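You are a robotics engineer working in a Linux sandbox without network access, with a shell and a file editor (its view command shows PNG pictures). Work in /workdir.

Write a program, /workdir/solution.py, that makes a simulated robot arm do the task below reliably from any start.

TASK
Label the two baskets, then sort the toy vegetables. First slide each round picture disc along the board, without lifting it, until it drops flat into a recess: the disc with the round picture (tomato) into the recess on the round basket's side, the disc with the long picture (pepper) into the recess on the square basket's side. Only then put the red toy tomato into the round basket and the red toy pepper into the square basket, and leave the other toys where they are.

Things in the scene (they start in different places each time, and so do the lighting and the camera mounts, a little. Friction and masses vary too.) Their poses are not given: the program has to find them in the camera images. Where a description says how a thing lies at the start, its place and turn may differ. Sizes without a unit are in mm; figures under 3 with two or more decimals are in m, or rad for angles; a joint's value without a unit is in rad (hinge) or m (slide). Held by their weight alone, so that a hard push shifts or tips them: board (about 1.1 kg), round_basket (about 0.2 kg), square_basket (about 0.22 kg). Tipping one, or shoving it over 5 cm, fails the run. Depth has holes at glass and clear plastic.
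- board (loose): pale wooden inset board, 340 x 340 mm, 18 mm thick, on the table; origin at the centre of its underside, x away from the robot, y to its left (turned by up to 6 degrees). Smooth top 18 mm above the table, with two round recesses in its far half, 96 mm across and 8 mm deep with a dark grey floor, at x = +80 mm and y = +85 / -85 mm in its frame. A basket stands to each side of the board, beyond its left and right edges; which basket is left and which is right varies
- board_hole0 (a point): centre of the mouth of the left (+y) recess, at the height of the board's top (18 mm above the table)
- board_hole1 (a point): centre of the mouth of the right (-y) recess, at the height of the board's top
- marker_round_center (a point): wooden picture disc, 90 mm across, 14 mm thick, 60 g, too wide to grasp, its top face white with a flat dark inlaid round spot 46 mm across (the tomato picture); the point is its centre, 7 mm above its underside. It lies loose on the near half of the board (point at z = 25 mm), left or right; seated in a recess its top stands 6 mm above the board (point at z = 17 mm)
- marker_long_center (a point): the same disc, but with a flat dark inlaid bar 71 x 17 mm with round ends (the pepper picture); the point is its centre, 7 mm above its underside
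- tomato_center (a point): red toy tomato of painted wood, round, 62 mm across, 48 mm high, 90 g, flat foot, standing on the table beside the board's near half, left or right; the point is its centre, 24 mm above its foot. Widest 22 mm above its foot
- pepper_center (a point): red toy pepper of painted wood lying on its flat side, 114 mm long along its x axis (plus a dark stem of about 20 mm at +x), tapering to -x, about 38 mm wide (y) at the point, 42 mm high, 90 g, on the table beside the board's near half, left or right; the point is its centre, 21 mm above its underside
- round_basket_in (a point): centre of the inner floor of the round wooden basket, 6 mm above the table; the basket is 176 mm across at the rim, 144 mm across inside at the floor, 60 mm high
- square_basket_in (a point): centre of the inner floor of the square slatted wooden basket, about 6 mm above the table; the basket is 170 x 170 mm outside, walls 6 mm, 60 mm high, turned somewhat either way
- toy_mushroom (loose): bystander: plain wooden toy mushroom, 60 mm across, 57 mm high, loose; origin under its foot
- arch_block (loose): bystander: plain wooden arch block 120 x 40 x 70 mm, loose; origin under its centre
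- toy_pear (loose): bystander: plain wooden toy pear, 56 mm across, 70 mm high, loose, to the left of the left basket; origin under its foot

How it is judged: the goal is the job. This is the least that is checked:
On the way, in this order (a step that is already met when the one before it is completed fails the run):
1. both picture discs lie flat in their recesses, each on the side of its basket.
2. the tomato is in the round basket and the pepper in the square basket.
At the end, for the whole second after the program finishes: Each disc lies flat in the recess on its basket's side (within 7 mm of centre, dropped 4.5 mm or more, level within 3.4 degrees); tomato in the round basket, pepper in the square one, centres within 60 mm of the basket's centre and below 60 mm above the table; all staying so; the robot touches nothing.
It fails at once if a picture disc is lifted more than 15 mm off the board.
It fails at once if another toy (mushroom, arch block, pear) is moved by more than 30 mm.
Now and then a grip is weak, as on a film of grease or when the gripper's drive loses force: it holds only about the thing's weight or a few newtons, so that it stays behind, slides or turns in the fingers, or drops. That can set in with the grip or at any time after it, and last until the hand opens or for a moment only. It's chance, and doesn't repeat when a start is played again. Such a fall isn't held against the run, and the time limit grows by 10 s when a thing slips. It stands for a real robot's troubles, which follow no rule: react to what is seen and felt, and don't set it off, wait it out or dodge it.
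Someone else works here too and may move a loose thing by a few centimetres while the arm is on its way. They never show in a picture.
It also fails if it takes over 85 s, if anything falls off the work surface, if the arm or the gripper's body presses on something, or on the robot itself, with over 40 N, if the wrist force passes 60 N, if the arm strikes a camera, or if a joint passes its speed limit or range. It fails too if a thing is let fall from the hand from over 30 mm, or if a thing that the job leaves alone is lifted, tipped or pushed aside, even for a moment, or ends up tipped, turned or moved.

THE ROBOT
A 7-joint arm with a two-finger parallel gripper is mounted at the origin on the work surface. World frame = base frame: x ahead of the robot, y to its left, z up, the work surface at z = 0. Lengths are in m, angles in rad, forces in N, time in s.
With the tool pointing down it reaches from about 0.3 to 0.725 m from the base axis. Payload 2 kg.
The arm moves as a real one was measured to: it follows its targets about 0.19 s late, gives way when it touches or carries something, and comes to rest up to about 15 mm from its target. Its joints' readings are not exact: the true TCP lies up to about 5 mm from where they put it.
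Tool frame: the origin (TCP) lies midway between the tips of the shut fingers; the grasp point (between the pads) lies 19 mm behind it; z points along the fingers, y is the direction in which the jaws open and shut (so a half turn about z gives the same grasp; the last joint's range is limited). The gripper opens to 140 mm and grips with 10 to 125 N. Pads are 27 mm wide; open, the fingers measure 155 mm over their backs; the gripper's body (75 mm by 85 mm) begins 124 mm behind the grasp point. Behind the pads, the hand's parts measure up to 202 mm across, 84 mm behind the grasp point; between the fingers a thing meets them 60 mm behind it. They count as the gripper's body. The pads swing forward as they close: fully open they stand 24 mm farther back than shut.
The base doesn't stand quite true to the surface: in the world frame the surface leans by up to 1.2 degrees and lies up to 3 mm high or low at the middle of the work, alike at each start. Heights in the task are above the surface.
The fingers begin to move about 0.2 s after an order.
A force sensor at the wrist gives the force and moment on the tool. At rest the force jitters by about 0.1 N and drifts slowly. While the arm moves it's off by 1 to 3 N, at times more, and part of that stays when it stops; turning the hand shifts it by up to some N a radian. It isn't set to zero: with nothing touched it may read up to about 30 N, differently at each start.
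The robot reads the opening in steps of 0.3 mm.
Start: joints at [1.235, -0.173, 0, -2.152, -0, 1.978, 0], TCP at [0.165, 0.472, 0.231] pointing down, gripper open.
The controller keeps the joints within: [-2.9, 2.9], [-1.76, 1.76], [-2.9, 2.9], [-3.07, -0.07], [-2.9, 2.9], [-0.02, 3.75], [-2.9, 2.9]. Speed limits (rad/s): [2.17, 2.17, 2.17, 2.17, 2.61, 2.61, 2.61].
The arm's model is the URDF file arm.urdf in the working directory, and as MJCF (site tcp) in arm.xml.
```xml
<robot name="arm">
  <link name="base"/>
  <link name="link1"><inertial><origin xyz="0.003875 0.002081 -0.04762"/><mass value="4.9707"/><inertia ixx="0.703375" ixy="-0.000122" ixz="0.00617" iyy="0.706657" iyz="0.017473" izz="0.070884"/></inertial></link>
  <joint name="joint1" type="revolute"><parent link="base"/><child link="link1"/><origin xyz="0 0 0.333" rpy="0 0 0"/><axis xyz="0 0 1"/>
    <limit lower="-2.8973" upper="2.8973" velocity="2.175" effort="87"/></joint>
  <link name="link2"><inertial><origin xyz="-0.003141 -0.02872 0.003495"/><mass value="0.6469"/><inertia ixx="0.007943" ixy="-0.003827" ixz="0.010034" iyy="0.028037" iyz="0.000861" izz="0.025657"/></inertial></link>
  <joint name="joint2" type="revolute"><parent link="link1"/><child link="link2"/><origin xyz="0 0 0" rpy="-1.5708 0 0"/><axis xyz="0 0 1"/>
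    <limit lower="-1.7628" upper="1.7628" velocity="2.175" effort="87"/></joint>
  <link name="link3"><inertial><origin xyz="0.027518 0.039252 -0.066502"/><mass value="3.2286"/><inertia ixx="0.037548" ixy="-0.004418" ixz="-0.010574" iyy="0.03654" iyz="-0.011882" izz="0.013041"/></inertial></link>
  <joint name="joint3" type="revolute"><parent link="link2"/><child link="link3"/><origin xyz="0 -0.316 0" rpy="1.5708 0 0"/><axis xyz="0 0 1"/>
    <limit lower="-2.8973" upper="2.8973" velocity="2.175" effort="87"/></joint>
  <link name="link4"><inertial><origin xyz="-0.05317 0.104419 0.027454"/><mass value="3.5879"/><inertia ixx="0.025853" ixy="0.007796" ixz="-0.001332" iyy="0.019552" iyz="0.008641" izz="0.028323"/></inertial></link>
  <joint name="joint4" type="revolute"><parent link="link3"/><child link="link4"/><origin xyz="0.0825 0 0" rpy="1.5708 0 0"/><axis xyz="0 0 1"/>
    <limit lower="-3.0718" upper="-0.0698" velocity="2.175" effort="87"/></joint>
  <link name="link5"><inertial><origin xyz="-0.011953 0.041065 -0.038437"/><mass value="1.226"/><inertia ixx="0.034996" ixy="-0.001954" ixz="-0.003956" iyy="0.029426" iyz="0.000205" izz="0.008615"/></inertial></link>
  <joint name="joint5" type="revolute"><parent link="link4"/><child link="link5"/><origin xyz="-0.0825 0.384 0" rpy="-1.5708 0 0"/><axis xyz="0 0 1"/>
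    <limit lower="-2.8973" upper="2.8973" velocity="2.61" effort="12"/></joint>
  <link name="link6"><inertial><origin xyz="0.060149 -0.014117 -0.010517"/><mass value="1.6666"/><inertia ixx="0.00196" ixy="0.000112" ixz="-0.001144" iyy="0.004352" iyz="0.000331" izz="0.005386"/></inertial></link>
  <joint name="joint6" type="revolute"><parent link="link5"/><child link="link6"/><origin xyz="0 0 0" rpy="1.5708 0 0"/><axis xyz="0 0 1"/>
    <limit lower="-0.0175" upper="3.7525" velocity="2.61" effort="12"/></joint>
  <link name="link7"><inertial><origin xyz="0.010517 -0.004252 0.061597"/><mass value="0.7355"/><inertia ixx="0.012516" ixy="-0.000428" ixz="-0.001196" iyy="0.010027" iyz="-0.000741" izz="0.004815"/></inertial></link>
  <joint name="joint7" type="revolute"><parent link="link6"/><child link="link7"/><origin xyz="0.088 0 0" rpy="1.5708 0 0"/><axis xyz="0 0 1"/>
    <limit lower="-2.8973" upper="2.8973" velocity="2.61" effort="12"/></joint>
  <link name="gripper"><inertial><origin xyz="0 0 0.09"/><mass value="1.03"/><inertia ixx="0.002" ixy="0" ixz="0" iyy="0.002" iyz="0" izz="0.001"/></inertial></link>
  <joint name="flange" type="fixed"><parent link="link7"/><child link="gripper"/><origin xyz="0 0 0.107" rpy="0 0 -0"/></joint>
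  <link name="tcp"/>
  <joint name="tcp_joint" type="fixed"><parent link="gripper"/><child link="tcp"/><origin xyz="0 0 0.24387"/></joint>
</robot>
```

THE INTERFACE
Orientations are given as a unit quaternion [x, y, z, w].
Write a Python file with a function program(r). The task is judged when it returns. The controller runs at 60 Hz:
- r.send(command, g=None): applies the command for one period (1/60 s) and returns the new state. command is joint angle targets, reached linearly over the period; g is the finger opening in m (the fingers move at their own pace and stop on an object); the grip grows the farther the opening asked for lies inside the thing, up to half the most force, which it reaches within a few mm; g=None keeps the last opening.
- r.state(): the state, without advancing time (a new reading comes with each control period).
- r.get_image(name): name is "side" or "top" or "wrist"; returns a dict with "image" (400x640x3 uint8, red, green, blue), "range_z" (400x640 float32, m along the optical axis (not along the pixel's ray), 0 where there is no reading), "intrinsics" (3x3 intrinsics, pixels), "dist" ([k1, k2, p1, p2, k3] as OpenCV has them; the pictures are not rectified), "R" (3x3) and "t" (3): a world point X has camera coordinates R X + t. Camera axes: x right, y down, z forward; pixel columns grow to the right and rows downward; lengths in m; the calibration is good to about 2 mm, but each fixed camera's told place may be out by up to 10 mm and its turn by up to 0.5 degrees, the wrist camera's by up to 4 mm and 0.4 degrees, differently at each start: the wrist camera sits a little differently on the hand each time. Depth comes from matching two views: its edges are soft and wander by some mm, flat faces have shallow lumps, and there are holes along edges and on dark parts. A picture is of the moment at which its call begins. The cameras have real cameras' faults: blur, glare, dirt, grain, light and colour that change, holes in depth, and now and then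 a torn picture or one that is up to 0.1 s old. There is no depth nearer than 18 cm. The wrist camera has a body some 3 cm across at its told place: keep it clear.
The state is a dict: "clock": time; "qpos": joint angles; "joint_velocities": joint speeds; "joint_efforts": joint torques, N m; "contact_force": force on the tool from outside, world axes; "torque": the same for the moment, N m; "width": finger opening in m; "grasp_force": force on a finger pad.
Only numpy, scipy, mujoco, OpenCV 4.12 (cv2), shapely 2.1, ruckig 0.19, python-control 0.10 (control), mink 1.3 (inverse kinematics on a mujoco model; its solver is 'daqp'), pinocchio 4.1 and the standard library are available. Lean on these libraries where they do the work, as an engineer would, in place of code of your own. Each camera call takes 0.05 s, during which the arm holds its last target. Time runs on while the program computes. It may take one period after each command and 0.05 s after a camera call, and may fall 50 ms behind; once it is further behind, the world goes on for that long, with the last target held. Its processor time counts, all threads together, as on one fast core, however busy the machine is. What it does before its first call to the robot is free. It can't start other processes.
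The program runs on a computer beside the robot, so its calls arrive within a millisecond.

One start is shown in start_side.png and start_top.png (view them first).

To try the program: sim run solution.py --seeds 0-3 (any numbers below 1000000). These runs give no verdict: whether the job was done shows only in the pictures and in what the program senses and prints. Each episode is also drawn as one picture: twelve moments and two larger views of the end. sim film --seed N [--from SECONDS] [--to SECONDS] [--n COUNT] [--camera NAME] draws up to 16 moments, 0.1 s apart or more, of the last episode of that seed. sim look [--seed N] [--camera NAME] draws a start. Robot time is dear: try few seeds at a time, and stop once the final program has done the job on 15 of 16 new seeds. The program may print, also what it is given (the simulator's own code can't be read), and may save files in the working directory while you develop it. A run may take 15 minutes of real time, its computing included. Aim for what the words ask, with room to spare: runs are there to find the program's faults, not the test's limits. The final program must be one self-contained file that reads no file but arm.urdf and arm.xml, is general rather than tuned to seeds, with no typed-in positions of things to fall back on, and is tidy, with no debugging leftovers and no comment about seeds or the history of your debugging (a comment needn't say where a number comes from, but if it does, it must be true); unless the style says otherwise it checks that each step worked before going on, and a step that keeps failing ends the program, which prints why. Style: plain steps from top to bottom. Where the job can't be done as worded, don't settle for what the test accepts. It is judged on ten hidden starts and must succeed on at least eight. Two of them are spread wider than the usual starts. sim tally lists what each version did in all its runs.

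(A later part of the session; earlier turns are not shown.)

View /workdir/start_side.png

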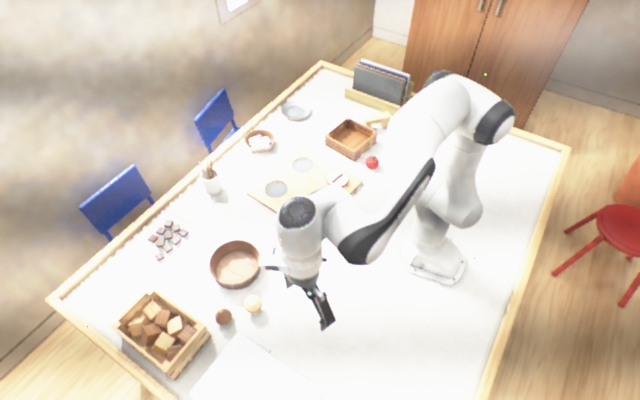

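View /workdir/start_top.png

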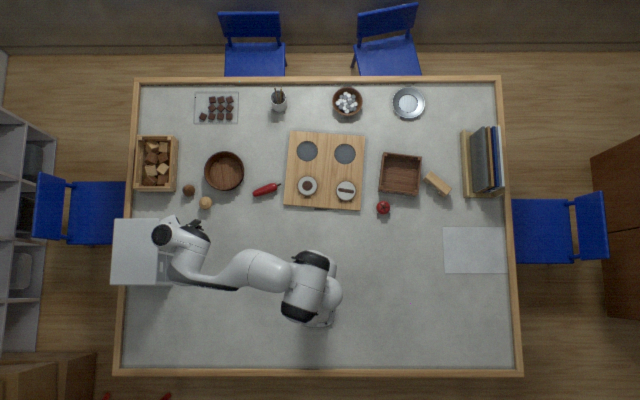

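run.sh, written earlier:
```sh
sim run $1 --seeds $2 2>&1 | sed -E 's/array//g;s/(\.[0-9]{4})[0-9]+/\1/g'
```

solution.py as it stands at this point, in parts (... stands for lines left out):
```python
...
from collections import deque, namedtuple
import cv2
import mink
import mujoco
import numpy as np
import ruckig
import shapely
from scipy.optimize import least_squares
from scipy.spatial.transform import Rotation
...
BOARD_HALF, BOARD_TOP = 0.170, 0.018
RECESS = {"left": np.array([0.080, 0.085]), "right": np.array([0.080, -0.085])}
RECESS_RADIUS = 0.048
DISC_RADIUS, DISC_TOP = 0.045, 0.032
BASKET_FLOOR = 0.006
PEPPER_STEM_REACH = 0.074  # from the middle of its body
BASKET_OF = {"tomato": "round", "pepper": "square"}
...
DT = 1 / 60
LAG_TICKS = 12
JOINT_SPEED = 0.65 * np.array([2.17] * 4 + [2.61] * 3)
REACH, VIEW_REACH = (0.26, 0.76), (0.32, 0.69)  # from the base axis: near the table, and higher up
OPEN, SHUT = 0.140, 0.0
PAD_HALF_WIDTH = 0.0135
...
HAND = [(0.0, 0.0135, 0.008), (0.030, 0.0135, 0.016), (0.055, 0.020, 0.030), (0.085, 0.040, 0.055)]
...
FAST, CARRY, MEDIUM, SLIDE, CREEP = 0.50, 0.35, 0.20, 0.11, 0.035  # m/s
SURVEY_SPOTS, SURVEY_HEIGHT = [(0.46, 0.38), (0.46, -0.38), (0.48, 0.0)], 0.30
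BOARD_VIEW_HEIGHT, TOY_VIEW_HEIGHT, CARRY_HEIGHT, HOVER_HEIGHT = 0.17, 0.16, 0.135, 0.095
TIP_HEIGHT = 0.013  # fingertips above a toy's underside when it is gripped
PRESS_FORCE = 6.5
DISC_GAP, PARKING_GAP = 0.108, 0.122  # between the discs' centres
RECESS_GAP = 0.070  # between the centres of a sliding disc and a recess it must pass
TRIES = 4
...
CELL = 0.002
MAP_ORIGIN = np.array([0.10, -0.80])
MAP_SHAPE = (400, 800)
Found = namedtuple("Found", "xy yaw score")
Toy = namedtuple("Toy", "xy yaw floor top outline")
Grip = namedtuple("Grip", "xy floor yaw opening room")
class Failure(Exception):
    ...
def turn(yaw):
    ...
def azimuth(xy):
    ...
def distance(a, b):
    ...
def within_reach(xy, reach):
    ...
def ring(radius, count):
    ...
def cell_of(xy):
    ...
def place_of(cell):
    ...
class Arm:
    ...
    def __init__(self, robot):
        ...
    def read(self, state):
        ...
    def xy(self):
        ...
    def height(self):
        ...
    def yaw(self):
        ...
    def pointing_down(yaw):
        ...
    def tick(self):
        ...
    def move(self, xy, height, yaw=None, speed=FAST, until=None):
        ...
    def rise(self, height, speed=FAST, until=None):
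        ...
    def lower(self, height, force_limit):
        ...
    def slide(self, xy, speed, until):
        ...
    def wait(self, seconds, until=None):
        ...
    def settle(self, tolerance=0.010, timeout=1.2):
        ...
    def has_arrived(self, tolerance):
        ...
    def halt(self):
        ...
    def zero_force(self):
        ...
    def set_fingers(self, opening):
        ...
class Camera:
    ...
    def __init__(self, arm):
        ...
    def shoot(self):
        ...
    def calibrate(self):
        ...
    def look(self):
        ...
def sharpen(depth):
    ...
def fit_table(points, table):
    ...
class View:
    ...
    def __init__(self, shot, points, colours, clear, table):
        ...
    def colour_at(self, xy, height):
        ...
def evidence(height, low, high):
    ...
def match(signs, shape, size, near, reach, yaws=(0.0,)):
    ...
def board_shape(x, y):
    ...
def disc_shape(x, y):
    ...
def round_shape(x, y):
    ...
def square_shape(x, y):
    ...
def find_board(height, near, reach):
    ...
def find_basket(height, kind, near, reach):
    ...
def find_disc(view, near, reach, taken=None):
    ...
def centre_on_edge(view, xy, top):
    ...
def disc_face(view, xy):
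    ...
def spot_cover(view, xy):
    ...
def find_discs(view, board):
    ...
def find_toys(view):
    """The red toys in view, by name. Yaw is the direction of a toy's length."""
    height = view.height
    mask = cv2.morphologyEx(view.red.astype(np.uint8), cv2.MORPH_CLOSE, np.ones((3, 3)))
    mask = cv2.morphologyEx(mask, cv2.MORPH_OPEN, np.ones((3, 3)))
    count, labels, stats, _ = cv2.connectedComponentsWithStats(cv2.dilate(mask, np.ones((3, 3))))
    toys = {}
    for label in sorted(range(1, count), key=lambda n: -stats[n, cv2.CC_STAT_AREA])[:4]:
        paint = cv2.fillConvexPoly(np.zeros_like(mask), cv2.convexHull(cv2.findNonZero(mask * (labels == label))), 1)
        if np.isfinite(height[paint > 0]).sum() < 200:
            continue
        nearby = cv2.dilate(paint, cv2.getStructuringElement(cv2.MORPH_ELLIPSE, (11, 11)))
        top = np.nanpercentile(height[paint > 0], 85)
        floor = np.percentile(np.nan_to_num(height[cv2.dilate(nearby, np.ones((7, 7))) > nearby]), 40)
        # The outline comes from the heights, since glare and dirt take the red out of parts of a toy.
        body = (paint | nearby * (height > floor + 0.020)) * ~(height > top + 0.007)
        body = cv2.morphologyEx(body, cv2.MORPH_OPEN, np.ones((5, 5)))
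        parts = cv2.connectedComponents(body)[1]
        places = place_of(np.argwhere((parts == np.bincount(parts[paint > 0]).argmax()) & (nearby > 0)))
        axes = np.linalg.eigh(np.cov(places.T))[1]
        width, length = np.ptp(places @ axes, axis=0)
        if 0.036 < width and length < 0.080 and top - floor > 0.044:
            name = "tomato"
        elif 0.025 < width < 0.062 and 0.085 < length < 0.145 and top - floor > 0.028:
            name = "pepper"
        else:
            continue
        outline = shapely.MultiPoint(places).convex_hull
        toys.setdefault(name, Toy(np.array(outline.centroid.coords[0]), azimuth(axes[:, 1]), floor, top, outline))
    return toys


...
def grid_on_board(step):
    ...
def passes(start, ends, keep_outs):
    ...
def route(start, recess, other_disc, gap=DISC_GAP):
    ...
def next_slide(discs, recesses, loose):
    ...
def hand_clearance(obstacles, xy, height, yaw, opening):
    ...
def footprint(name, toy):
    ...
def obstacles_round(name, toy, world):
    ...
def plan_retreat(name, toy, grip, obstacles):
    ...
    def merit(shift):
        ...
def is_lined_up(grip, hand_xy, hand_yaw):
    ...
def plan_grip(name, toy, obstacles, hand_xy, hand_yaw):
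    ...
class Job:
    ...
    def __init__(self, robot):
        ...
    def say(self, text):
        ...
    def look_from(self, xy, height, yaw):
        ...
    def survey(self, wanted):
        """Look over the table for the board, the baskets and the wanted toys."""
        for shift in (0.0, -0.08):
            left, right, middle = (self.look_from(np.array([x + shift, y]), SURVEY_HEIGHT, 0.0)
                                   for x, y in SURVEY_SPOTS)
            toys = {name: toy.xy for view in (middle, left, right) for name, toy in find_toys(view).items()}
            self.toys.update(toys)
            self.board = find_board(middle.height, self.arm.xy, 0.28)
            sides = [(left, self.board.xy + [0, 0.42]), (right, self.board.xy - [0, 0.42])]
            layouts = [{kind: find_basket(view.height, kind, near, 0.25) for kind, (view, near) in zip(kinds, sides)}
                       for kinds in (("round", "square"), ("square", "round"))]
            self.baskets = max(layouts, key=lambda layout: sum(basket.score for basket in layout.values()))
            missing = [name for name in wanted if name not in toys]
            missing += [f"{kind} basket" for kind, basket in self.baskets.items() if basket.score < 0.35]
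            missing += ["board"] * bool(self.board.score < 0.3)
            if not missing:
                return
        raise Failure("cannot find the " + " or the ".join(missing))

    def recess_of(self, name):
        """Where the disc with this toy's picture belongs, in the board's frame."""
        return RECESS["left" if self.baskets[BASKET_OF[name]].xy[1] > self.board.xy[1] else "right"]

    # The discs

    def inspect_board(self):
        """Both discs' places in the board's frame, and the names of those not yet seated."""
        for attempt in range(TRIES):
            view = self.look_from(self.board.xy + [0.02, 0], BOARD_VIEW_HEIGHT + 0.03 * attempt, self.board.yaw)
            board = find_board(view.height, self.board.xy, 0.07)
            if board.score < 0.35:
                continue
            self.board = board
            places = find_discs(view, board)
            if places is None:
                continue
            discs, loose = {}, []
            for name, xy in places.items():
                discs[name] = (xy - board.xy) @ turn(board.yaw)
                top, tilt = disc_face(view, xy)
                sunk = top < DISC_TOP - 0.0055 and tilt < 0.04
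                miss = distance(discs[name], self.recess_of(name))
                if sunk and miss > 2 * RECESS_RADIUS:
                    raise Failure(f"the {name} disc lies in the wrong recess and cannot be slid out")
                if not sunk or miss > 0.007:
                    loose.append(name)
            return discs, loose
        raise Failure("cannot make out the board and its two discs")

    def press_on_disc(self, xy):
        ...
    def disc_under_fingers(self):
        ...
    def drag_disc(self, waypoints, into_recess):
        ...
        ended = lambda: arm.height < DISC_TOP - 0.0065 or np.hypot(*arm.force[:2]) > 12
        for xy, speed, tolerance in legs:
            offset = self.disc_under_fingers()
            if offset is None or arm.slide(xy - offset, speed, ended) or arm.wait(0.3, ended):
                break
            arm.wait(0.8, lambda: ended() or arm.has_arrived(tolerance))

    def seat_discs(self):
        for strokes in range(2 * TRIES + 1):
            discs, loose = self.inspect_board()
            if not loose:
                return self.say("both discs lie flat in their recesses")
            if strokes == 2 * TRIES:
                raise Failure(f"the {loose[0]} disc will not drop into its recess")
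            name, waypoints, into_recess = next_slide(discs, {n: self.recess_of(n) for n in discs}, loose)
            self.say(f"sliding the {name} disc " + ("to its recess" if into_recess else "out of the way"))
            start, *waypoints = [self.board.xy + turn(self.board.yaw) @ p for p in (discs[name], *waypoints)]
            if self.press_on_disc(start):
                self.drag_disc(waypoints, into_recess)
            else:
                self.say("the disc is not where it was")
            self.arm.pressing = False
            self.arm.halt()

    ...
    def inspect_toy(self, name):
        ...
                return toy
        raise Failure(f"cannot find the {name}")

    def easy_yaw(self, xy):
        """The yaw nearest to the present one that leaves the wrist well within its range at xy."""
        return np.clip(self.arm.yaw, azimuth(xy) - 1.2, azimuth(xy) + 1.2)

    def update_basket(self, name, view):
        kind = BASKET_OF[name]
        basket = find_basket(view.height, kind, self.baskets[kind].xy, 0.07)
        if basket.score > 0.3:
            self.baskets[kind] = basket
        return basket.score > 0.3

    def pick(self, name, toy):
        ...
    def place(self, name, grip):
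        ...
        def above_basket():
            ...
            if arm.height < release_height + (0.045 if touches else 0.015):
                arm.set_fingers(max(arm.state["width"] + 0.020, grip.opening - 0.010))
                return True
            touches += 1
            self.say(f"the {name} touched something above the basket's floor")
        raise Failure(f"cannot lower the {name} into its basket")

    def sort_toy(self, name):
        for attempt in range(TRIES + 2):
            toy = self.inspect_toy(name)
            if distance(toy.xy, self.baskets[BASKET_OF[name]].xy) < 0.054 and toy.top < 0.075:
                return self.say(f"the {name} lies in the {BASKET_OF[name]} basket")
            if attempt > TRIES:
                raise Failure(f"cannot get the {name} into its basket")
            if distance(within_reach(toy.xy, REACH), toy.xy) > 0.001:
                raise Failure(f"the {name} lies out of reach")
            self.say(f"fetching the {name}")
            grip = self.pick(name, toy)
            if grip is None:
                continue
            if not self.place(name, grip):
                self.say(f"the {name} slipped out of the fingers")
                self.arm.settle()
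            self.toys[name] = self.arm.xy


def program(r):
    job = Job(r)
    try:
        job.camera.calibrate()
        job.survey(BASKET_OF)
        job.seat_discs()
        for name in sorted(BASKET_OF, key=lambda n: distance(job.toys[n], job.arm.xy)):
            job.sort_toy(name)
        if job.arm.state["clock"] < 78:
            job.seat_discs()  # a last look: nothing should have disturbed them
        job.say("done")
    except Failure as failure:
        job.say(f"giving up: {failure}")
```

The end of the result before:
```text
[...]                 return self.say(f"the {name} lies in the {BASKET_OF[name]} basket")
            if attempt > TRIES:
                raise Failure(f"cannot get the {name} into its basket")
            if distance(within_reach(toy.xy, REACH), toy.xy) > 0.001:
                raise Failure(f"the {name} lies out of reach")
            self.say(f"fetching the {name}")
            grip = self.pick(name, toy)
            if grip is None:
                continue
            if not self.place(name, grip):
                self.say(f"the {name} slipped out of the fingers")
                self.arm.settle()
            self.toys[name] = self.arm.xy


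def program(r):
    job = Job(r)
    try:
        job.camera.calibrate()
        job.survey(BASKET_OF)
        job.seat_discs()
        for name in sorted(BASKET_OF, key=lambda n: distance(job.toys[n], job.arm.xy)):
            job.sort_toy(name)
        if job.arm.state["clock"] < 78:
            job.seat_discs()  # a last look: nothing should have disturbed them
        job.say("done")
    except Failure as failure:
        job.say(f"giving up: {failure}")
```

```bash
cd /workdir; cat > t4.py <<'E'
import solution as S, pickle, numpy as np, glob
class R:
    def state(s): return s.s
    def get_image(s,n): return s.o
S.sharpen=lambda d:d
M={}
def add(k,v): M.setdefault(k,[]).append(v)
for n in glob.glob('d/r*.pkl'):
    sh,L=pickle.load(open(n,'rb')); r=R(); r.s=sh[0]['s']; arm=S.Arm(r); cam=S.Camera(arm)
    for i,x in enumerate(sh):
        r.o=x['o']; arm.read(x['s']); v=cam.look(); w=x['s']['width']
        if w>.13 and abs(arm.height-.17)<.012 and abs(arm.xy[1])<.15 and arm.xy[0]>.5:
            b=S.find_board(v.height,arm.xy-[.02,0],.07); add('board',b.score)
            a=S.find_disc(v,b.xy,.17); c=S.find_disc(v,b.xy,.17,a.xy); add('disc',c.score); add('cover',abs(S.spot_cover(v,a.xy)-S.spot_cover(v,c.xy)))
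            for d in(a,c):
                t,tl=S.disc_face(v,d.xy); add('top seated' if t<.028 else 'top loose',t); add('tilt',tl)
        if w<.005 and arm.height<.08: add('hover' if arm.height>.04 else 'press',S.find_disc(v,arm.xy,.03).score)
        if .02<w<.1 and arm.height<.11:
            for k,t in S.find_toys(v).items():
                if S.distance(t.xy,arm.xy)<.03: add(k+' h',t.top-t.floor); add(k+' A',t.outline.area*1e6)
for k,v in M.items(): print(k,len(v),np.round(np.percentile(v,[0,5,50,100]),4))
E
python t4.py; sed -n '1,62p' solution.py; python -m pyflakes solution.py; awk 'length>120' solution.py
```

```text
board 64 [0.4596 0.4781 0.5104 0.6242]
disc 64 [0.7547 0.7626 0.8139 0.9455]
cover 64 [0.6649 0.6886 0.7166 0.7806]
top loose 50 [0.0329 0.033  0.0331 0.0332]
tilt 128 [0.0001 0.0006 0.0031 0.0102]
hover 33 [0.6921 0.7062 0.7213 0.7415]
press 72 [0.598  0.6078 0.6271 0.6616]
top seated 78 [0.0247 0.0247 0.0249 0.0251]
tomato h 18 [0.0492 0.0492 0.0494 0.0496]
tomato A 18 [2656.  2667.9 2708.  2782. ]
pepper h 17 [0.0391 0.0396 0.04   0.0404]
pepper A 17 [3840.  3865.6 3998.  4530. ]
"""Slide two picture discs into their recesses, then sort the toy tomato and pepper.

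Everything is found with the wrist camera, in maps of height above the table.
A disc is slid by pressing the shut fingertips on it and dragging it along the board.
Poses of the hand are (x, y, height above the table, yaw), with the tool pointing down.
"""
from collections import deque, namedtuple

import cv2
import mink
import mujoco
import numpy as np
import ruckig
import shapely
from scipy.optimize import least_squares
from scipy.spatial.transform import Rotation

cv2.setNumThreads(1)

# The things
BOARD_HALF, BOARD_TOP = 0.170, 0.018
RECESS = {"left": np.array([0.080, 0.085]), "right": np.array([0.080, -0.085])}
RECESS_RADIUS = 0.048
DISC_RADIUS, DISC_TOP = 0.045, 0.032
BASKET_FLOOR = 0.006
PEPPER_STEM_REACH = 0.074  # from the middle of its body
BASKET_OF = {"tomato": "round", "pepper": "square"}

# The robot
DT = 1 / 60
LAG_TICKS = 12
JOINT_SPEED = 0.65 * np.array([2.17] * 4 + [2.61] * 3)
REACH, VIEW_REACH = (0.26, 0.76), (0.32, 0.69)  # from the base axis: near the table, and higher up
OPEN, SHUT = 0.140, 0.0
PAD_HALF_WIDTH = 0.0135
# Slices of the hand: (height above the fingertips, half size along tool x, reach beyond a pad's face)
HAND = [(0.0, 0.0135, 0.008), (0.030, 0.0135, 0.016), (0.055, 0.020, 0.030), (0.085, 0.040, 0.055)]

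# The way of working
FAST, CARRY, MEDIUM, SLIDE, CREEP = 0.50, 0.35, 0.20, 0.11, 0.035  # m/s
SURVEY_SPOTS, SURVEY_HEIGHT = [(0.46, 0.38), (0.46, -0.38), (0.48, 0.0)], 0.30
BOARD_VIEW_HEIGHT, TOY_VIEW_HEIGHT, CARRY_HEIGHT, HOVER_HEIGHT = 0.17, 0.16, 0.135, 0.095
TIP_HEIGHT = 0.013  # fingertips above a toy's underside when it is gripped
PRESS_FORCE = 6.5
DISC_GAP, PARKING_GAP = 0.108, 0.122  # between the discs' centres
RECESS_GAP = 0.070  # between the centres of a sliding disc and a recess it must pass
TRIES = 4

# The height map
CELL = 0.002
MAP_ORIGIN = np.array([0.10, -0.80])
MAP_SHAPE = (400, 800)

Found = namedtuple("Found", "xy yaw score")
Toy = namedtuple("Toy", "xy yaw floor top outline")
Grip = namedtuple("Grip", "xy floor yaw opening room")


class Failure(Exception):
    """A step that cannot be completed."""


        rush = max(self.speed, distance(self.goal[:3], due[:3]) / (LAG_TICKS * DT)) + 0.1 * abs(self.yaw - due[3]) / (LAG_TICKS * DT)
                 for half_turns in range(-2, 3) for skew in (0, -0.15, 0.15) for shift in (0, -0.012, 0.012, -0.024, 0.024)]
            grips.append((room - cost - 0.001 * abs(yaw - hand_yaw) + 0.003 * is_lined_up(grip, hand_xy, hand_yaw), grip))
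```

```bash
cd /workdir; python - <<'E'
s=open('solution.py').read()
def rep(a,b):
    global s
    assert a in s,a
    s=s.replace(a,b)
rep('''        rush = max(self.speed, distance(self.goal[:3], due[:3]) / (LAG_TICKS * DT)) + 0.1 * abs(self.yaw - due[3]) / (LAG_TICKS * DT)
''','''        rate = (self.goal - due) / (LAG_TICKS * DT)
        rush = max(self.speed, np.linalg.norm(rate[:3])) + 0.1 * abs(rate[3])
''')
rep(''' for skew in (0, -0.15, 0.15) for shift''',''' for skew in (0, -0.15, 0.15)
                 for shift''')
rep('''            grips.append((room - cost - 0.001 * abs(yaw - hand_yaw) + 0.003 * is_lined_up(grip, hand_xy, hand_yaw), grip))
''','''            merit = room - cost - 0.001 * abs(yaw - hand_yaw) + 0.003 * is_lined_up(grip, hand_xy, hand_yaw)
            grips.append((merit, grip))
''')
rep("if np.isfinite(height[paint > 0]).sum() < 200:","if np.isfinite(height[paint > 0]).sum() < 200 or mask[paint > 0].mean() < 0.5:")
rep("board.score < 0.35","board.score < 0.3")
rep('''    def inspect_board''','''    def inspect_board''')
rep('''    def seat_discs(self):
''','''    def seat_discs(self):
        """Look at the board and slide a disc, until both are seen to be seated."""
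''')
rep('''    def sort_toy(self, name):
''','''    def sort_toy(self, name):
        """Look at the toy and carry it to its basket, until it is seen to lie there."""
''')
rep('''    def update_basket(self, name, view):
''','''    def update_basket(self, name, view):
        """Take the place of the toy's basket from this view, if the basket shows in it."""
''')
rep('''        job.camera.calibrate()
        job.survey(BASKET_OF)
        job.seat_discs()
        for name''','''        # 1. Find everything.
        job.camera.calibrate()
        job.survey(wanted=list(BASKET_OF))
        # 2. Label the baskets.
        job.seat_discs()
        # 3. Sort the toys, the nearer one first.
        for name''')
rep('''        if job.arm.state["clock"] < 78:
            job.seat_discs()  # a last look: nothing should have disturbed them''','''        # 4. If there is time, check that nothing has disturbed the discs.
        if job.arm.state["clock"] < 76:
            job.seat_discs()''')
open('solution.py','w').write(s)
E
python t4.py | tail -4
cat > t5.py <<'E'
import solution as S, numpy as np, collections
rng=np.random.default_rng(0); C=collections.Counter()
for _ in range(1500):
    while True:
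        P=rng.uniform([-.135,-.135],[.025,.135],(2,2))
        if S.distance(*P)>.093: break
    D=dict(a=P[0],b=P[1]); R=dict(a=S.RECESS['left'],b=S.RECESS['right']); loose=['a','b']; n=0
    try:
        while loose and n<8:
            k,w,fin=S.next_slide(D,R,loose); n+=1; D[k]=w[-1]+(0 if fin else rng.normal(0,.004,2))
            if fin: loose.remove(k)
        C[n]+=1
    except S.Failure: C['fail']+=1; print(P.round(3).tolist(),n)
print(C)
E
python t5.py | tail
```

```text
tomato h 18 [0.0492 0.0492 0.0494 0.0496]
tomato A 18 [2656.  2667.9 2708.  2782. ]
pepper h 17 [0.0391 0.0396 0.04   0.0404]
pepper A 17 [3840.  3865.6 3998.  4530. ]
Counter({2: 1410, 3: 90})
```

```bash
cd /workdir; sh run.sh solution.py 2000-2007
```

```text
seed 2000: ran (53.51 s, 0.11 s of it while the program computed)
  peaks (forces smoothed over 0.04 s; joint_speed as a share of its limit): {'wrist_N': 12.91, 'joint_speed': 0.58}; upsets: ['round_basket was moved 18 mm at 31.8 s']
  printed:
      8.1 s  sliding the tomato disc to its recess
     15.4 s  sliding the pepper disc to its recess
     23.0 s  both discs lie flat in their recesses
     24.6 s  fetching the tomato
     37.0 s  the tomato lies in the round basket
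     38.7 s  fetching the pepper
     50.4 s  the pepper lies in the square basket
     52.2 s  both discs lie flat in their recesses
     52.2 s  done
seed 2001: ran (54.76 s, 0.11 s of it while the program computed)
  peaks (forces smoothed over 0.04 s; joint_speed as a share of its limit): {'wrist_N': 12.47, 'joint_speed': 0.62}
  printed:
      8.1 s  sliding the pepper disc to its recess
     16.3 s  sliding the tomato disc to its recess
     24.0 s  both discs lie flat in their recesses
     25.7 s  fetching the tomato
     37.6 s  the tomato lies in the round basket
     40.2 s  fetching the pepper
     51.7 s  the pepper lies in the square basket
     53.4 s  both discs lie flat in their recesses
     53.4 s  done
seed 2002: ran (52.71 s, 0.11 s of it while the program computed)
  peaks (forces smoothed over 0.04 s; joint_speed as a share of its limit): {'wrist_N': 11.36, 'joint_speed': 0.58}
  printed:
      8.0 s  sliding the tomato disc to its recess
     15.3 s  sliding the pepper disc to its recess
     22.7 s  both discs lie flat in their recesses
     24.3 s  fetching the pepper
     35.8 s  the pepper lies in the square basket
     37.2 s  fetching the tomato
     49.5 s  the tomato lies in the round basket
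     51.4 s  both discs lie flat in their recesses
     51.4 s  done
seed 2003: ran (50.85 s, 0.12 s of it while the program computed)
  peaks (forces smoothed over 0.04 s; joint_speed as a share of its limit): {'wrist_N': 13.54, 'joint_speed': 0.6}
  printed:
      7.7 s  sliding the tomato disc to its recess
     15.1 s  sliding the pepper disc to its recess
     22.4 s  both discs lie flat in their recesses
     24.4 s  fetching the tomato
     34.8 s  the tomato lies in the round basket
     37.5 s  fetching the pepper
     47.8 s  the pepper lies in the square basket
     49.5 s  both discs lie flat in their recesses
     49.5 s  done
seed 2004: ran (54.25 s, 0.12 s of it while the program computed)
  peaks (forces smoothed over 0.04 s; joint_speed as a share of its limit): {'wrist_N': 11.87, 'joint_speed': 0.59}; upsets: ['round_basket was moved 35 mm at 37.1 s']
  printed:
      8.1 s  sliding the pepper disc to its recess
     15.7 s  sliding the tomato disc to its recess
     23.3 s  both discs lie flat in their recesses
     24.9 s  fetching the pepper
     35.5 s  the pepper lies in the square basket
     38.4 s  fetching the tomato
     50.9 s  the tomato lies in the round basket
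     52.9 s  both discs lie flat in their recesses
     52.9 s  done
seed 2005: ran (55.98 s, 0.11 s of it while the program computed)
  peaks (forces smoothed over 0.04 s; joint_speed as a share of its limit): {'wrist_N': 13.11, 'joint_speed': 0.61}; upsets: ['round_basket was moved 27 mm at 33.5 s']
  printed:
      8.1 s  sliding the tomato disc to its recess
     15.5 s  sliding the pepper disc to its recess
     23.3 s  both discs lie flat in their recesses
     25.2 s  fetching the tomato
     38.4 s  the tomato lies in the round basket
     40.1 s  fetching the pepper
     52.9 s  the pepper lies in the square basket
     54.6 s  both discs lie flat in their recesses
     54.6 s  done
seed 2006: ran (53.26 s, 0.11 s of it while the program computed)
  peaks (forces smoothed over 0.04 s; joint_speed as a share of its limit): {'wrist_N': 12.69, 'joint_speed': 0.61}; upsets: ['round_basket was moved 24 mm at 40.3 s']
  printed:
      8.0 s  sliding the tomato disc to its recess
     15.5 s  sliding the pepper disc to its recess
     23.2 s  both discs lie flat in their recesses
     24.8 s  fetching the pepper
     36.5 s  the pepper lies in the square basket
     39.2 s  fetching the tomato
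     49.8 s  the tomato lies in the round basket
     51.9 s  both discs lie flat in their recesses
     51.9 s  done
seed 2007: ran (55.57 s, 0.1 s of it while the program computed)
  peaks (forces smoothed over 0.04 s; joint_speed as a share of its limit): {'wrist_N': 12.28, 'joint_speed': 0.57}; upsets: ['round_basket was moved 34 mm at 39.5 s']
  printed:
      8.1 s  sliding the pepper disc to its recess
     15.8 s  sliding the tomato disc to its recess
     23.4 s  both discs lie flat in their recesses
     25.0 s  fetching the pepper
     36.4 s  the pepper lies in the square basket
     39.1 s  fetching the tomato
     52.0 s  the tomato lies in the round basket
     54.2 s  both discs lie flat in their recesses
     54.2 s  done
seed 2000 drawn, picture: /workdir/pics/film_29_2000.png
seed 2001 drawn, picture: /workdir/pics/film_29_2001.png
seed 2002 drawn, picture: /workdir/pics/film_29_2002.png
seed 2003 drawn, picture: /workdir/pics/film_29_2003.png
seed 2004 drawn, picture: /workdir/pics/film_29_2004.png
seed 2005 drawn, picture: /workdir/pics/film_29_2005.png
seed 2006 drawn, picture: /workdir/pics/film_29_2006.png
seed 2007 drawn, picture: /workdir/pics/film_29_2007.png
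8 run
```

```bash
cd /workdir; sh run.sh solution.py 2008-2015; python - <<'E'
import cv2,glob,numpy as np
T=[]
for s in range(2000,2016):
    im=cv2.imread(sorted(glob.glob(f'pics/film_*_{s}.png'))[-1])
    t=np.hstack([cv2.resize(im[675:,:600],(320,240)),cv2.resize(im[790:990,680:1120],(528,240),interpolation=cv2.INTER_CUBIC)])
    T.append(cv2.putText(t,str(s),(330,230),0,.7,(0,0,255),2))
for k in (0,1): cv2.imwrite(f'd/e{k}.png',np.vstack([np.hstack(T[8*k+i:8*k+i+2]) for i in range(0,8,2)]))
E
```

View /workdir/d/e0.png

View /workdir/d/e1.png

```text
seed 2008: ran (53.53 s, 0.12 s of it while the program computed)
  peaks (forces smoothed over 0.04 s; joint_speed as a share of its limit): {'wrist_N': 11.67, 'joint_speed': 0.63}
  printed:
      8.1 s  sliding the tomato disc to its recess
     15.6 s  sliding the pepper disc to its recess
     23.4 s  both discs lie flat in their recesses
     25.0 s  fetching the tomato
     36.8 s  the tomato lies in the round basket
     38.2 s  fetching the pepper
     50.4 s  the pepper lies in the square basket
     52.2 s  both discs lie flat in their recesses
     52.2 s  done
seed 2009: ran (53.13 s, 0.11 s of it while the program computed)
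  peaks (forces smoothed over 0.04 s; joint_speed as a share of its limit): {'wrist_N': 12.97, 'joint_speed': 0.55}; upsets: ['round_basket was moved 31 mm at 31.7 s']
  printed:
      8.1 s  sliding the pepper disc to its recess
     15.3 s  sliding the tomato disc to its recess
     22.8 s  both discs lie flat in their recesses
     24.3 s  fetching the tomato
     36.8 s  the tomato lies in the round basket
     38.3 s  fetching the pepper
     50.1 s  the pepper lies in the square basket
     51.8 s  both discs lie flat in their recesses
     51.8 s  done
seed 2010: ran (54.44 s, 0.11 s of it while the program computed)
  peaks (forces smoothed over 0.04 s; joint_speed as a share of its limit): {'wrist_N': 13.03, 'joint_speed': 0.54}
  printed:
      8.1 s  sliding the tomato disc to its recess
     16.7 s  sliding the pepper disc to its recess
     24.3 s  both discs lie flat in their recesses
     25.8 s  fetching the tomato
     37.4 s  the tomato lies in the round basket
     38.8 s  fetching the pepper
     51.3 s  the pepper lies in the square basket
     53.1 s  both discs lie flat in their recesses
     53.1 s  done
seed 2011: ran (53.03 s, 0.11 s of it while the program computed)
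  peaks (forces smoothed over 0.04 s; joint_speed as a share of its limit): {'wrist_N': 11.74, 'joint_speed': 0.57}; upsets: ['round_basket was moved 30 mm at 39.2 s']
  printed:
      8.1 s  sliding the tomato disc to its recess
     15.6 s  sliding the pepper disc to its recess
     23.5 s  both discs lie flat in their recesses
     25.1 s  fetching the pepper
     35.9 s  the pepper lies in the square basket
     38.5 s  fetching the tomato
     49.7 s  the tomato lies in the round basket
     51.7 s  both discs lie flat in their recesses
     51.7 s  done
seed 2012: ran (52.94 s, 0.09 s of it while the program computed)
  peaks (forces smoothed over 0.04 s; joint_speed as a share of its limit): {'wrist_N': 12.27, 'joint_speed': 0.62}
  printed:
      8.1 s  sliding the pepper disc to its recess
     15.1 s  sliding the tomato disc to its recess
     22.6 s  both discs lie flat in their recesses
     24.5 s  fetching the tomato
     35.7 s  the tomato lies in the round basket
     38.4 s  fetching the pepper
     49.8 s  the pepper lies in the square basket
     51.6 s  both discs lie flat in their recesses
     51.6 s  done
seed 2013: ran (53.89 s, 0.11 s of it while the program computed)
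  peaks (forces smoothed over 0.04 s; joint_speed as a share of its limit): {'wrist_N': 14.16, 'joint_speed': 0.55}; upsets: ['round_basket was moved 24 mm at 25.9 s']
  printed:
      8.1 s  sliding the pepper disc to its recess
     15.5 s  sliding the tomato disc to its recess
     23.2 s  both discs lie flat in their recesses
     24.8 s  fetching the pepper
     37.2 s  the pepper lies in the square basket
     38.7 s  fetching the tomato
     50.8 s  the tomato lies in the round basket
     52.5 s  both discs lie flat in their recesses
     52.5 s  done
seed 2014: ran (50.9 s, 0.12 s of it while the program computed)
  peaks (forces smoothed over 0.04 s; joint_speed as a share of its limit): {'wrist_N': 13.47, 'joint_speed': 0.56}; upsets: ['round_basket was moved 28 mm at 23.6 s']
  printed:
      8.1 s  sliding the pepper disc to its recess
     15.1 s  sliding the tomato disc to its recess
     22.6 s  both discs lie flat in their recesses
     24.2 s  fetching the tomato
     34.8 s  the tomato lies in the round basket
     37.5 s  fetching the pepper
     47.7 s  the pepper lies in the square basket
     49.5 s  both discs lie flat in their recesses
     49.5 s  done
seed 2015: ran (55.02 s, 0.12 s of it while the program computed)
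  peaks (forces smoothed over 0.04 s; joint_speed as a share of its limit): {'wrist_N': 11.49, 'joint_speed': 0.58}; upsets: ['round_basket was moved 31 mm at 16.1 s']
  printed:
      8.1 s  sliding the tomato disc to its recess
     15.3 s  sliding the pepper disc to its recess
     23.2 s  both discs lie flat in their recesses
     24.7 s  fetching the pepper
     37.8 s  the pepper lies in the square basket
     39.5 s  fetching the tomato
     51.8 s  the tomato lies in the round basket
     53.7 s  both discs lie flat in their recesses
     53.7 s  done
seed 2008 drawn, picture: /workdir/pics/film_37_2008.png
seed 2009 drawn, picture: /workdir/pics/film_37_2009.png
seed 2010 drawn, picture: /workdir/pics/film_37_2010.png
seed 2011 drawn, picture: /workdir/pics/film_37_2011.png
seed 2012 drawn, picture: /workdir/pics/film_37_2012.png
seed 2013 drawn, picture: /workdir/pics/film_37_2013.png
seed 2014 drawn, picture: /workdir/pics/film_37_2014.png
seed 2015 drawn, picture: /workdir/pics/film_37_2015.png
8 run
```

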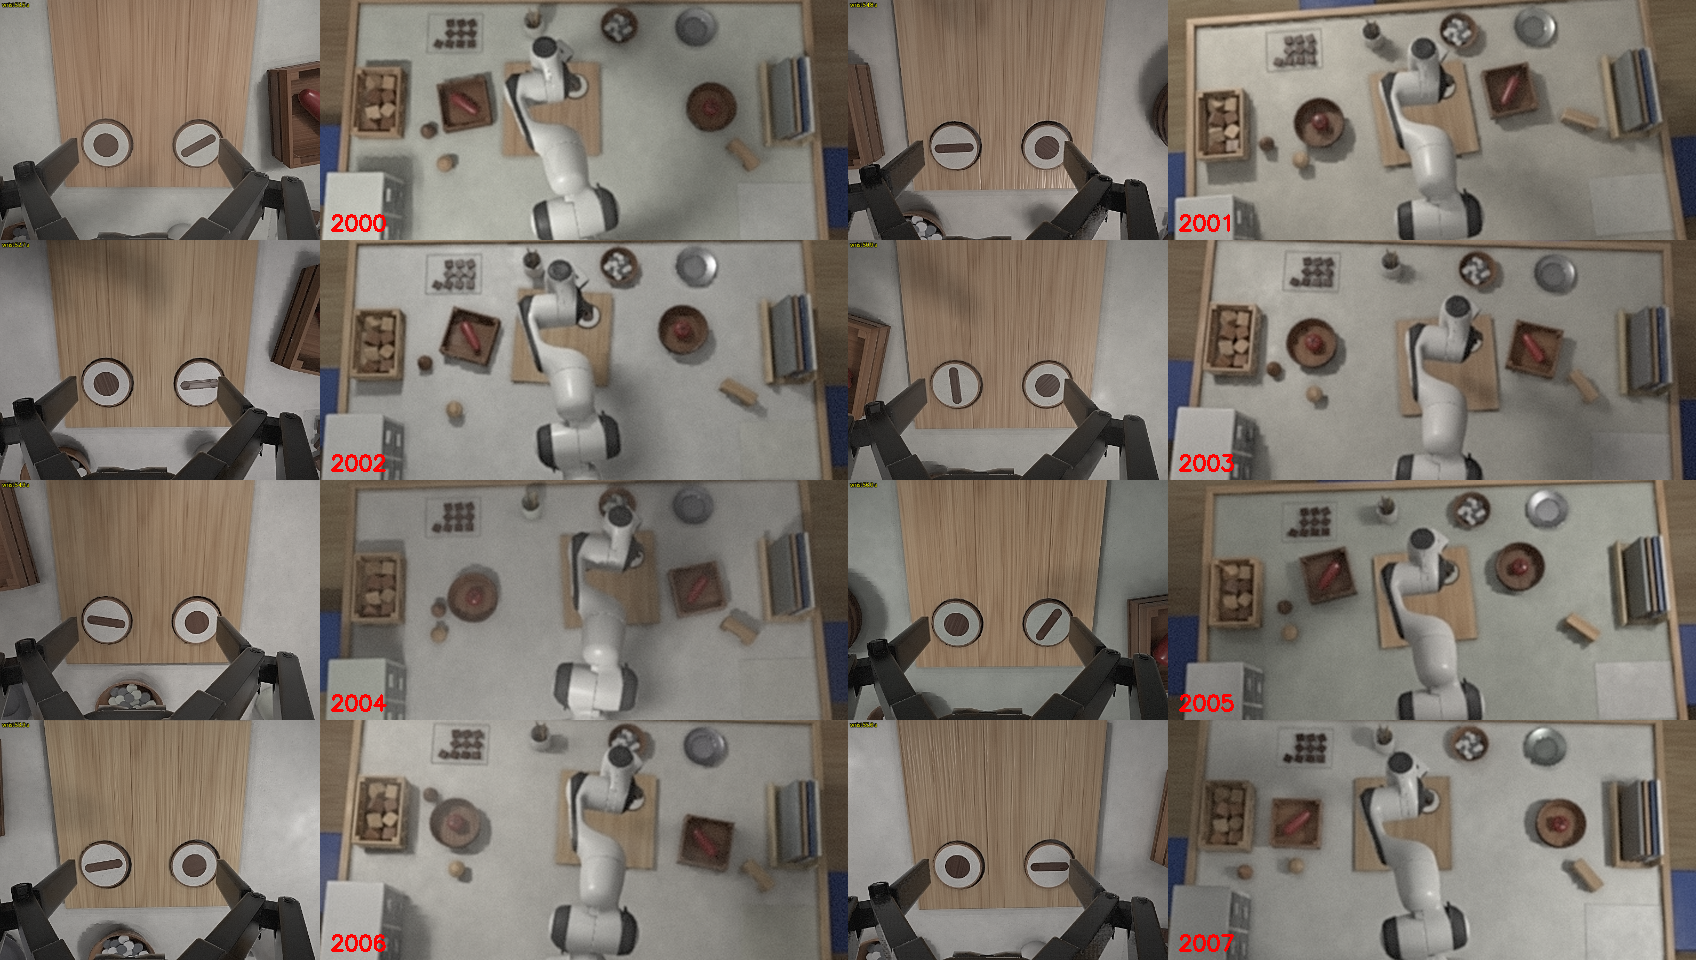

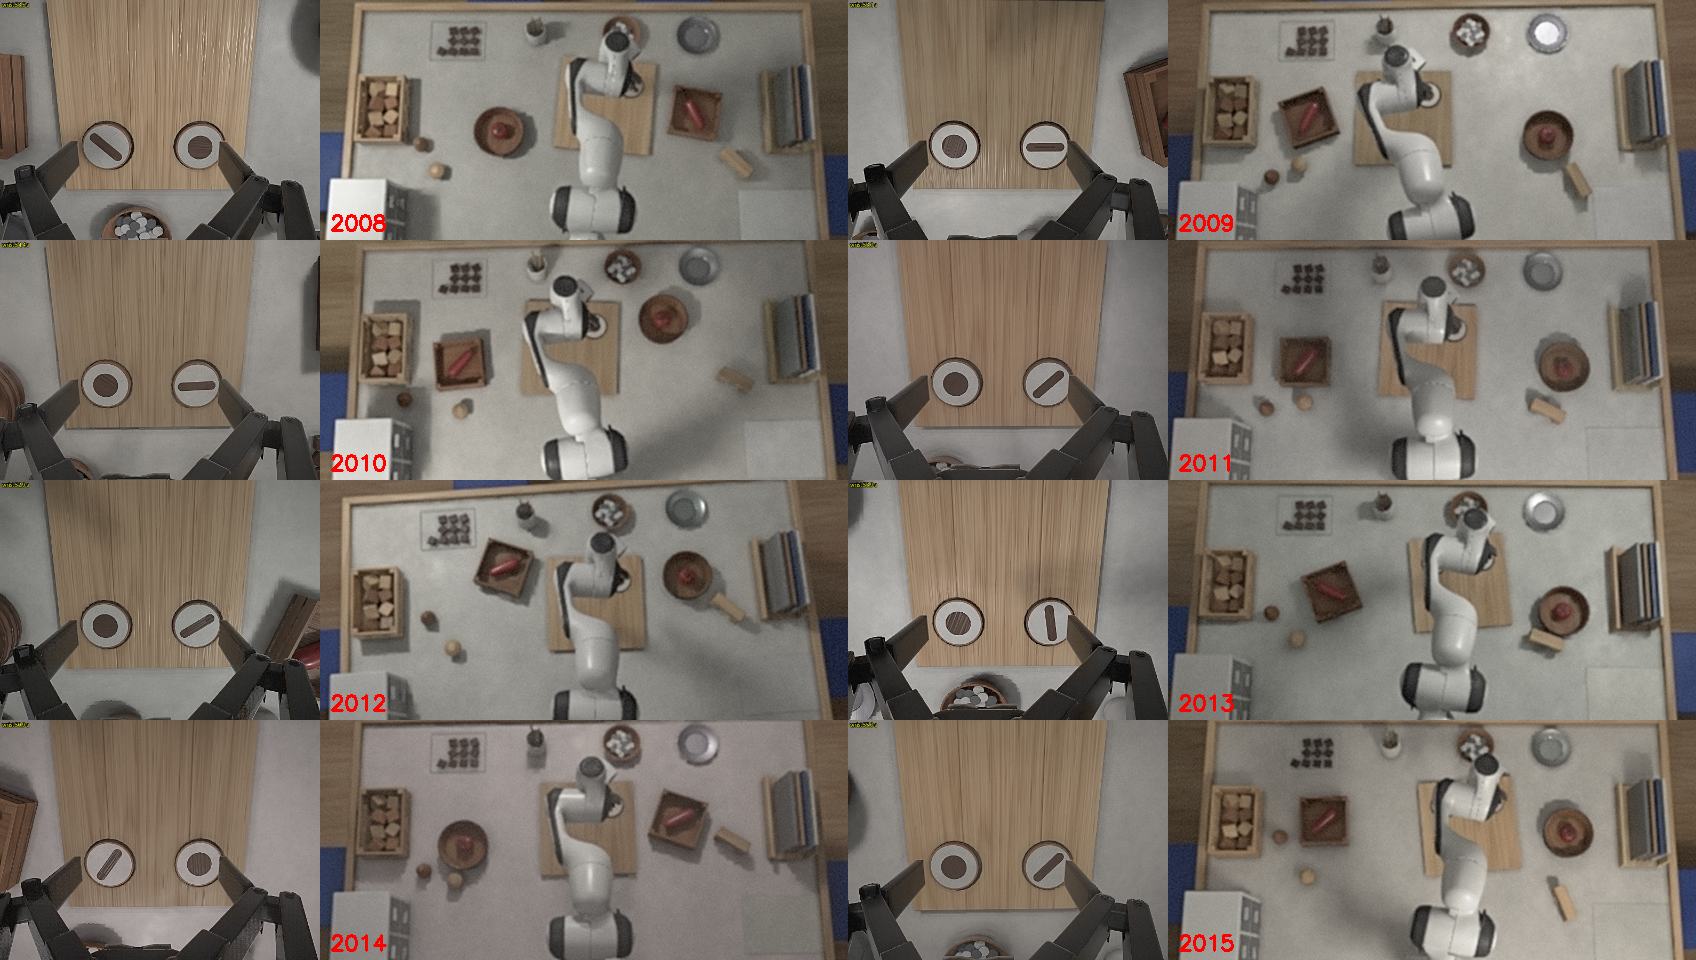

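```bash
cd /workdir; sim tally; rm -rf d __pycache__ probe.py v.py v2.py t?.py mk.py pl.py lat.py dev.py inj.py injtail.py post.py posttail.py dbg_solution.py run.sh; ls; grep -nE "DBG|seed|open\(|print" solution.py; wc -l solution.py
```

```text
version 1, probe.py: 1 runs, on seeds 0; peak wrist force 0 N, highest fall 0 mm, largest shift of a thing to be left alone 0 mm
version 2, probe.py: 4 runs, on seeds 6,8-9,11; peak wrist force 3 N, highest fall 0 mm, largest shift of a thing to be left alone 0 mm
version 3, dev.py: 1 runs, on seeds 0; peak wrist force 14 N, highest fall 0 mm, largest shift of a thing to be left alone 0 mm
version 4, dev.py: 4 runs, on seeds 5,7,9,11; peak wrist force 13 N, highest fall 1 mm, largest shift of a thing to be left alone 0 mm
version 5, inj.py: 2 runs, on seeds 2,7; peak wrist force 12 N, highest fall 1 mm, largest shift of a thing to be left alone 0 mm
version 6, inj.py: 3 runs, on seeds 3-4,10; peak wrist force 13 N, highest fall 97 mm, largest shift of a thing to be left alone 0 mm
version 7, post.py: 6 runs, on seeds 100-105; peak wrist force 13 N, highest fall 1 mm, largest shift of a thing to be left alone 0 mm
version 8, solution.py as it stands: 16 runs, on seeds 2000-2015; peak wrist force 14 N, highest fall 1 mm, largest shift of a thing to be left alone 0 mm
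arm.urdf
arm.xml
pics
solution.py
start_side.png
start_top.png
575:def footprint(name, toy):
588:    own = shapely.contains_xy(footprint(name, toy).buffer(0.007), x, y) & (heights < toy.top + 0.004)
595:    shape = footprint(name, toy)
648:        print(f"{self.arm.state['clock']:5.1f} s  {text}")
913 solution.py
```

```bash
cd /workdir; grep -oE "def \w+" solution.py | sort | uniq -d; python - <<'E'
import re,collections
s=open('solution.py').read()
c=collections.Counter(re.findall(r'\w+',s))
print([n for n in re.findall(r'def (\w+)',s)+re.findall(r'\b[A-Z_]{4,}\b',s) if c[n]==1])
E
```

```text
def __init__
['program', 'INTER_LINEAR', 'TM_CCORR', 'FILLED', 'CC_STAT_AREA', 'MORPH_ELLIPSE']
```

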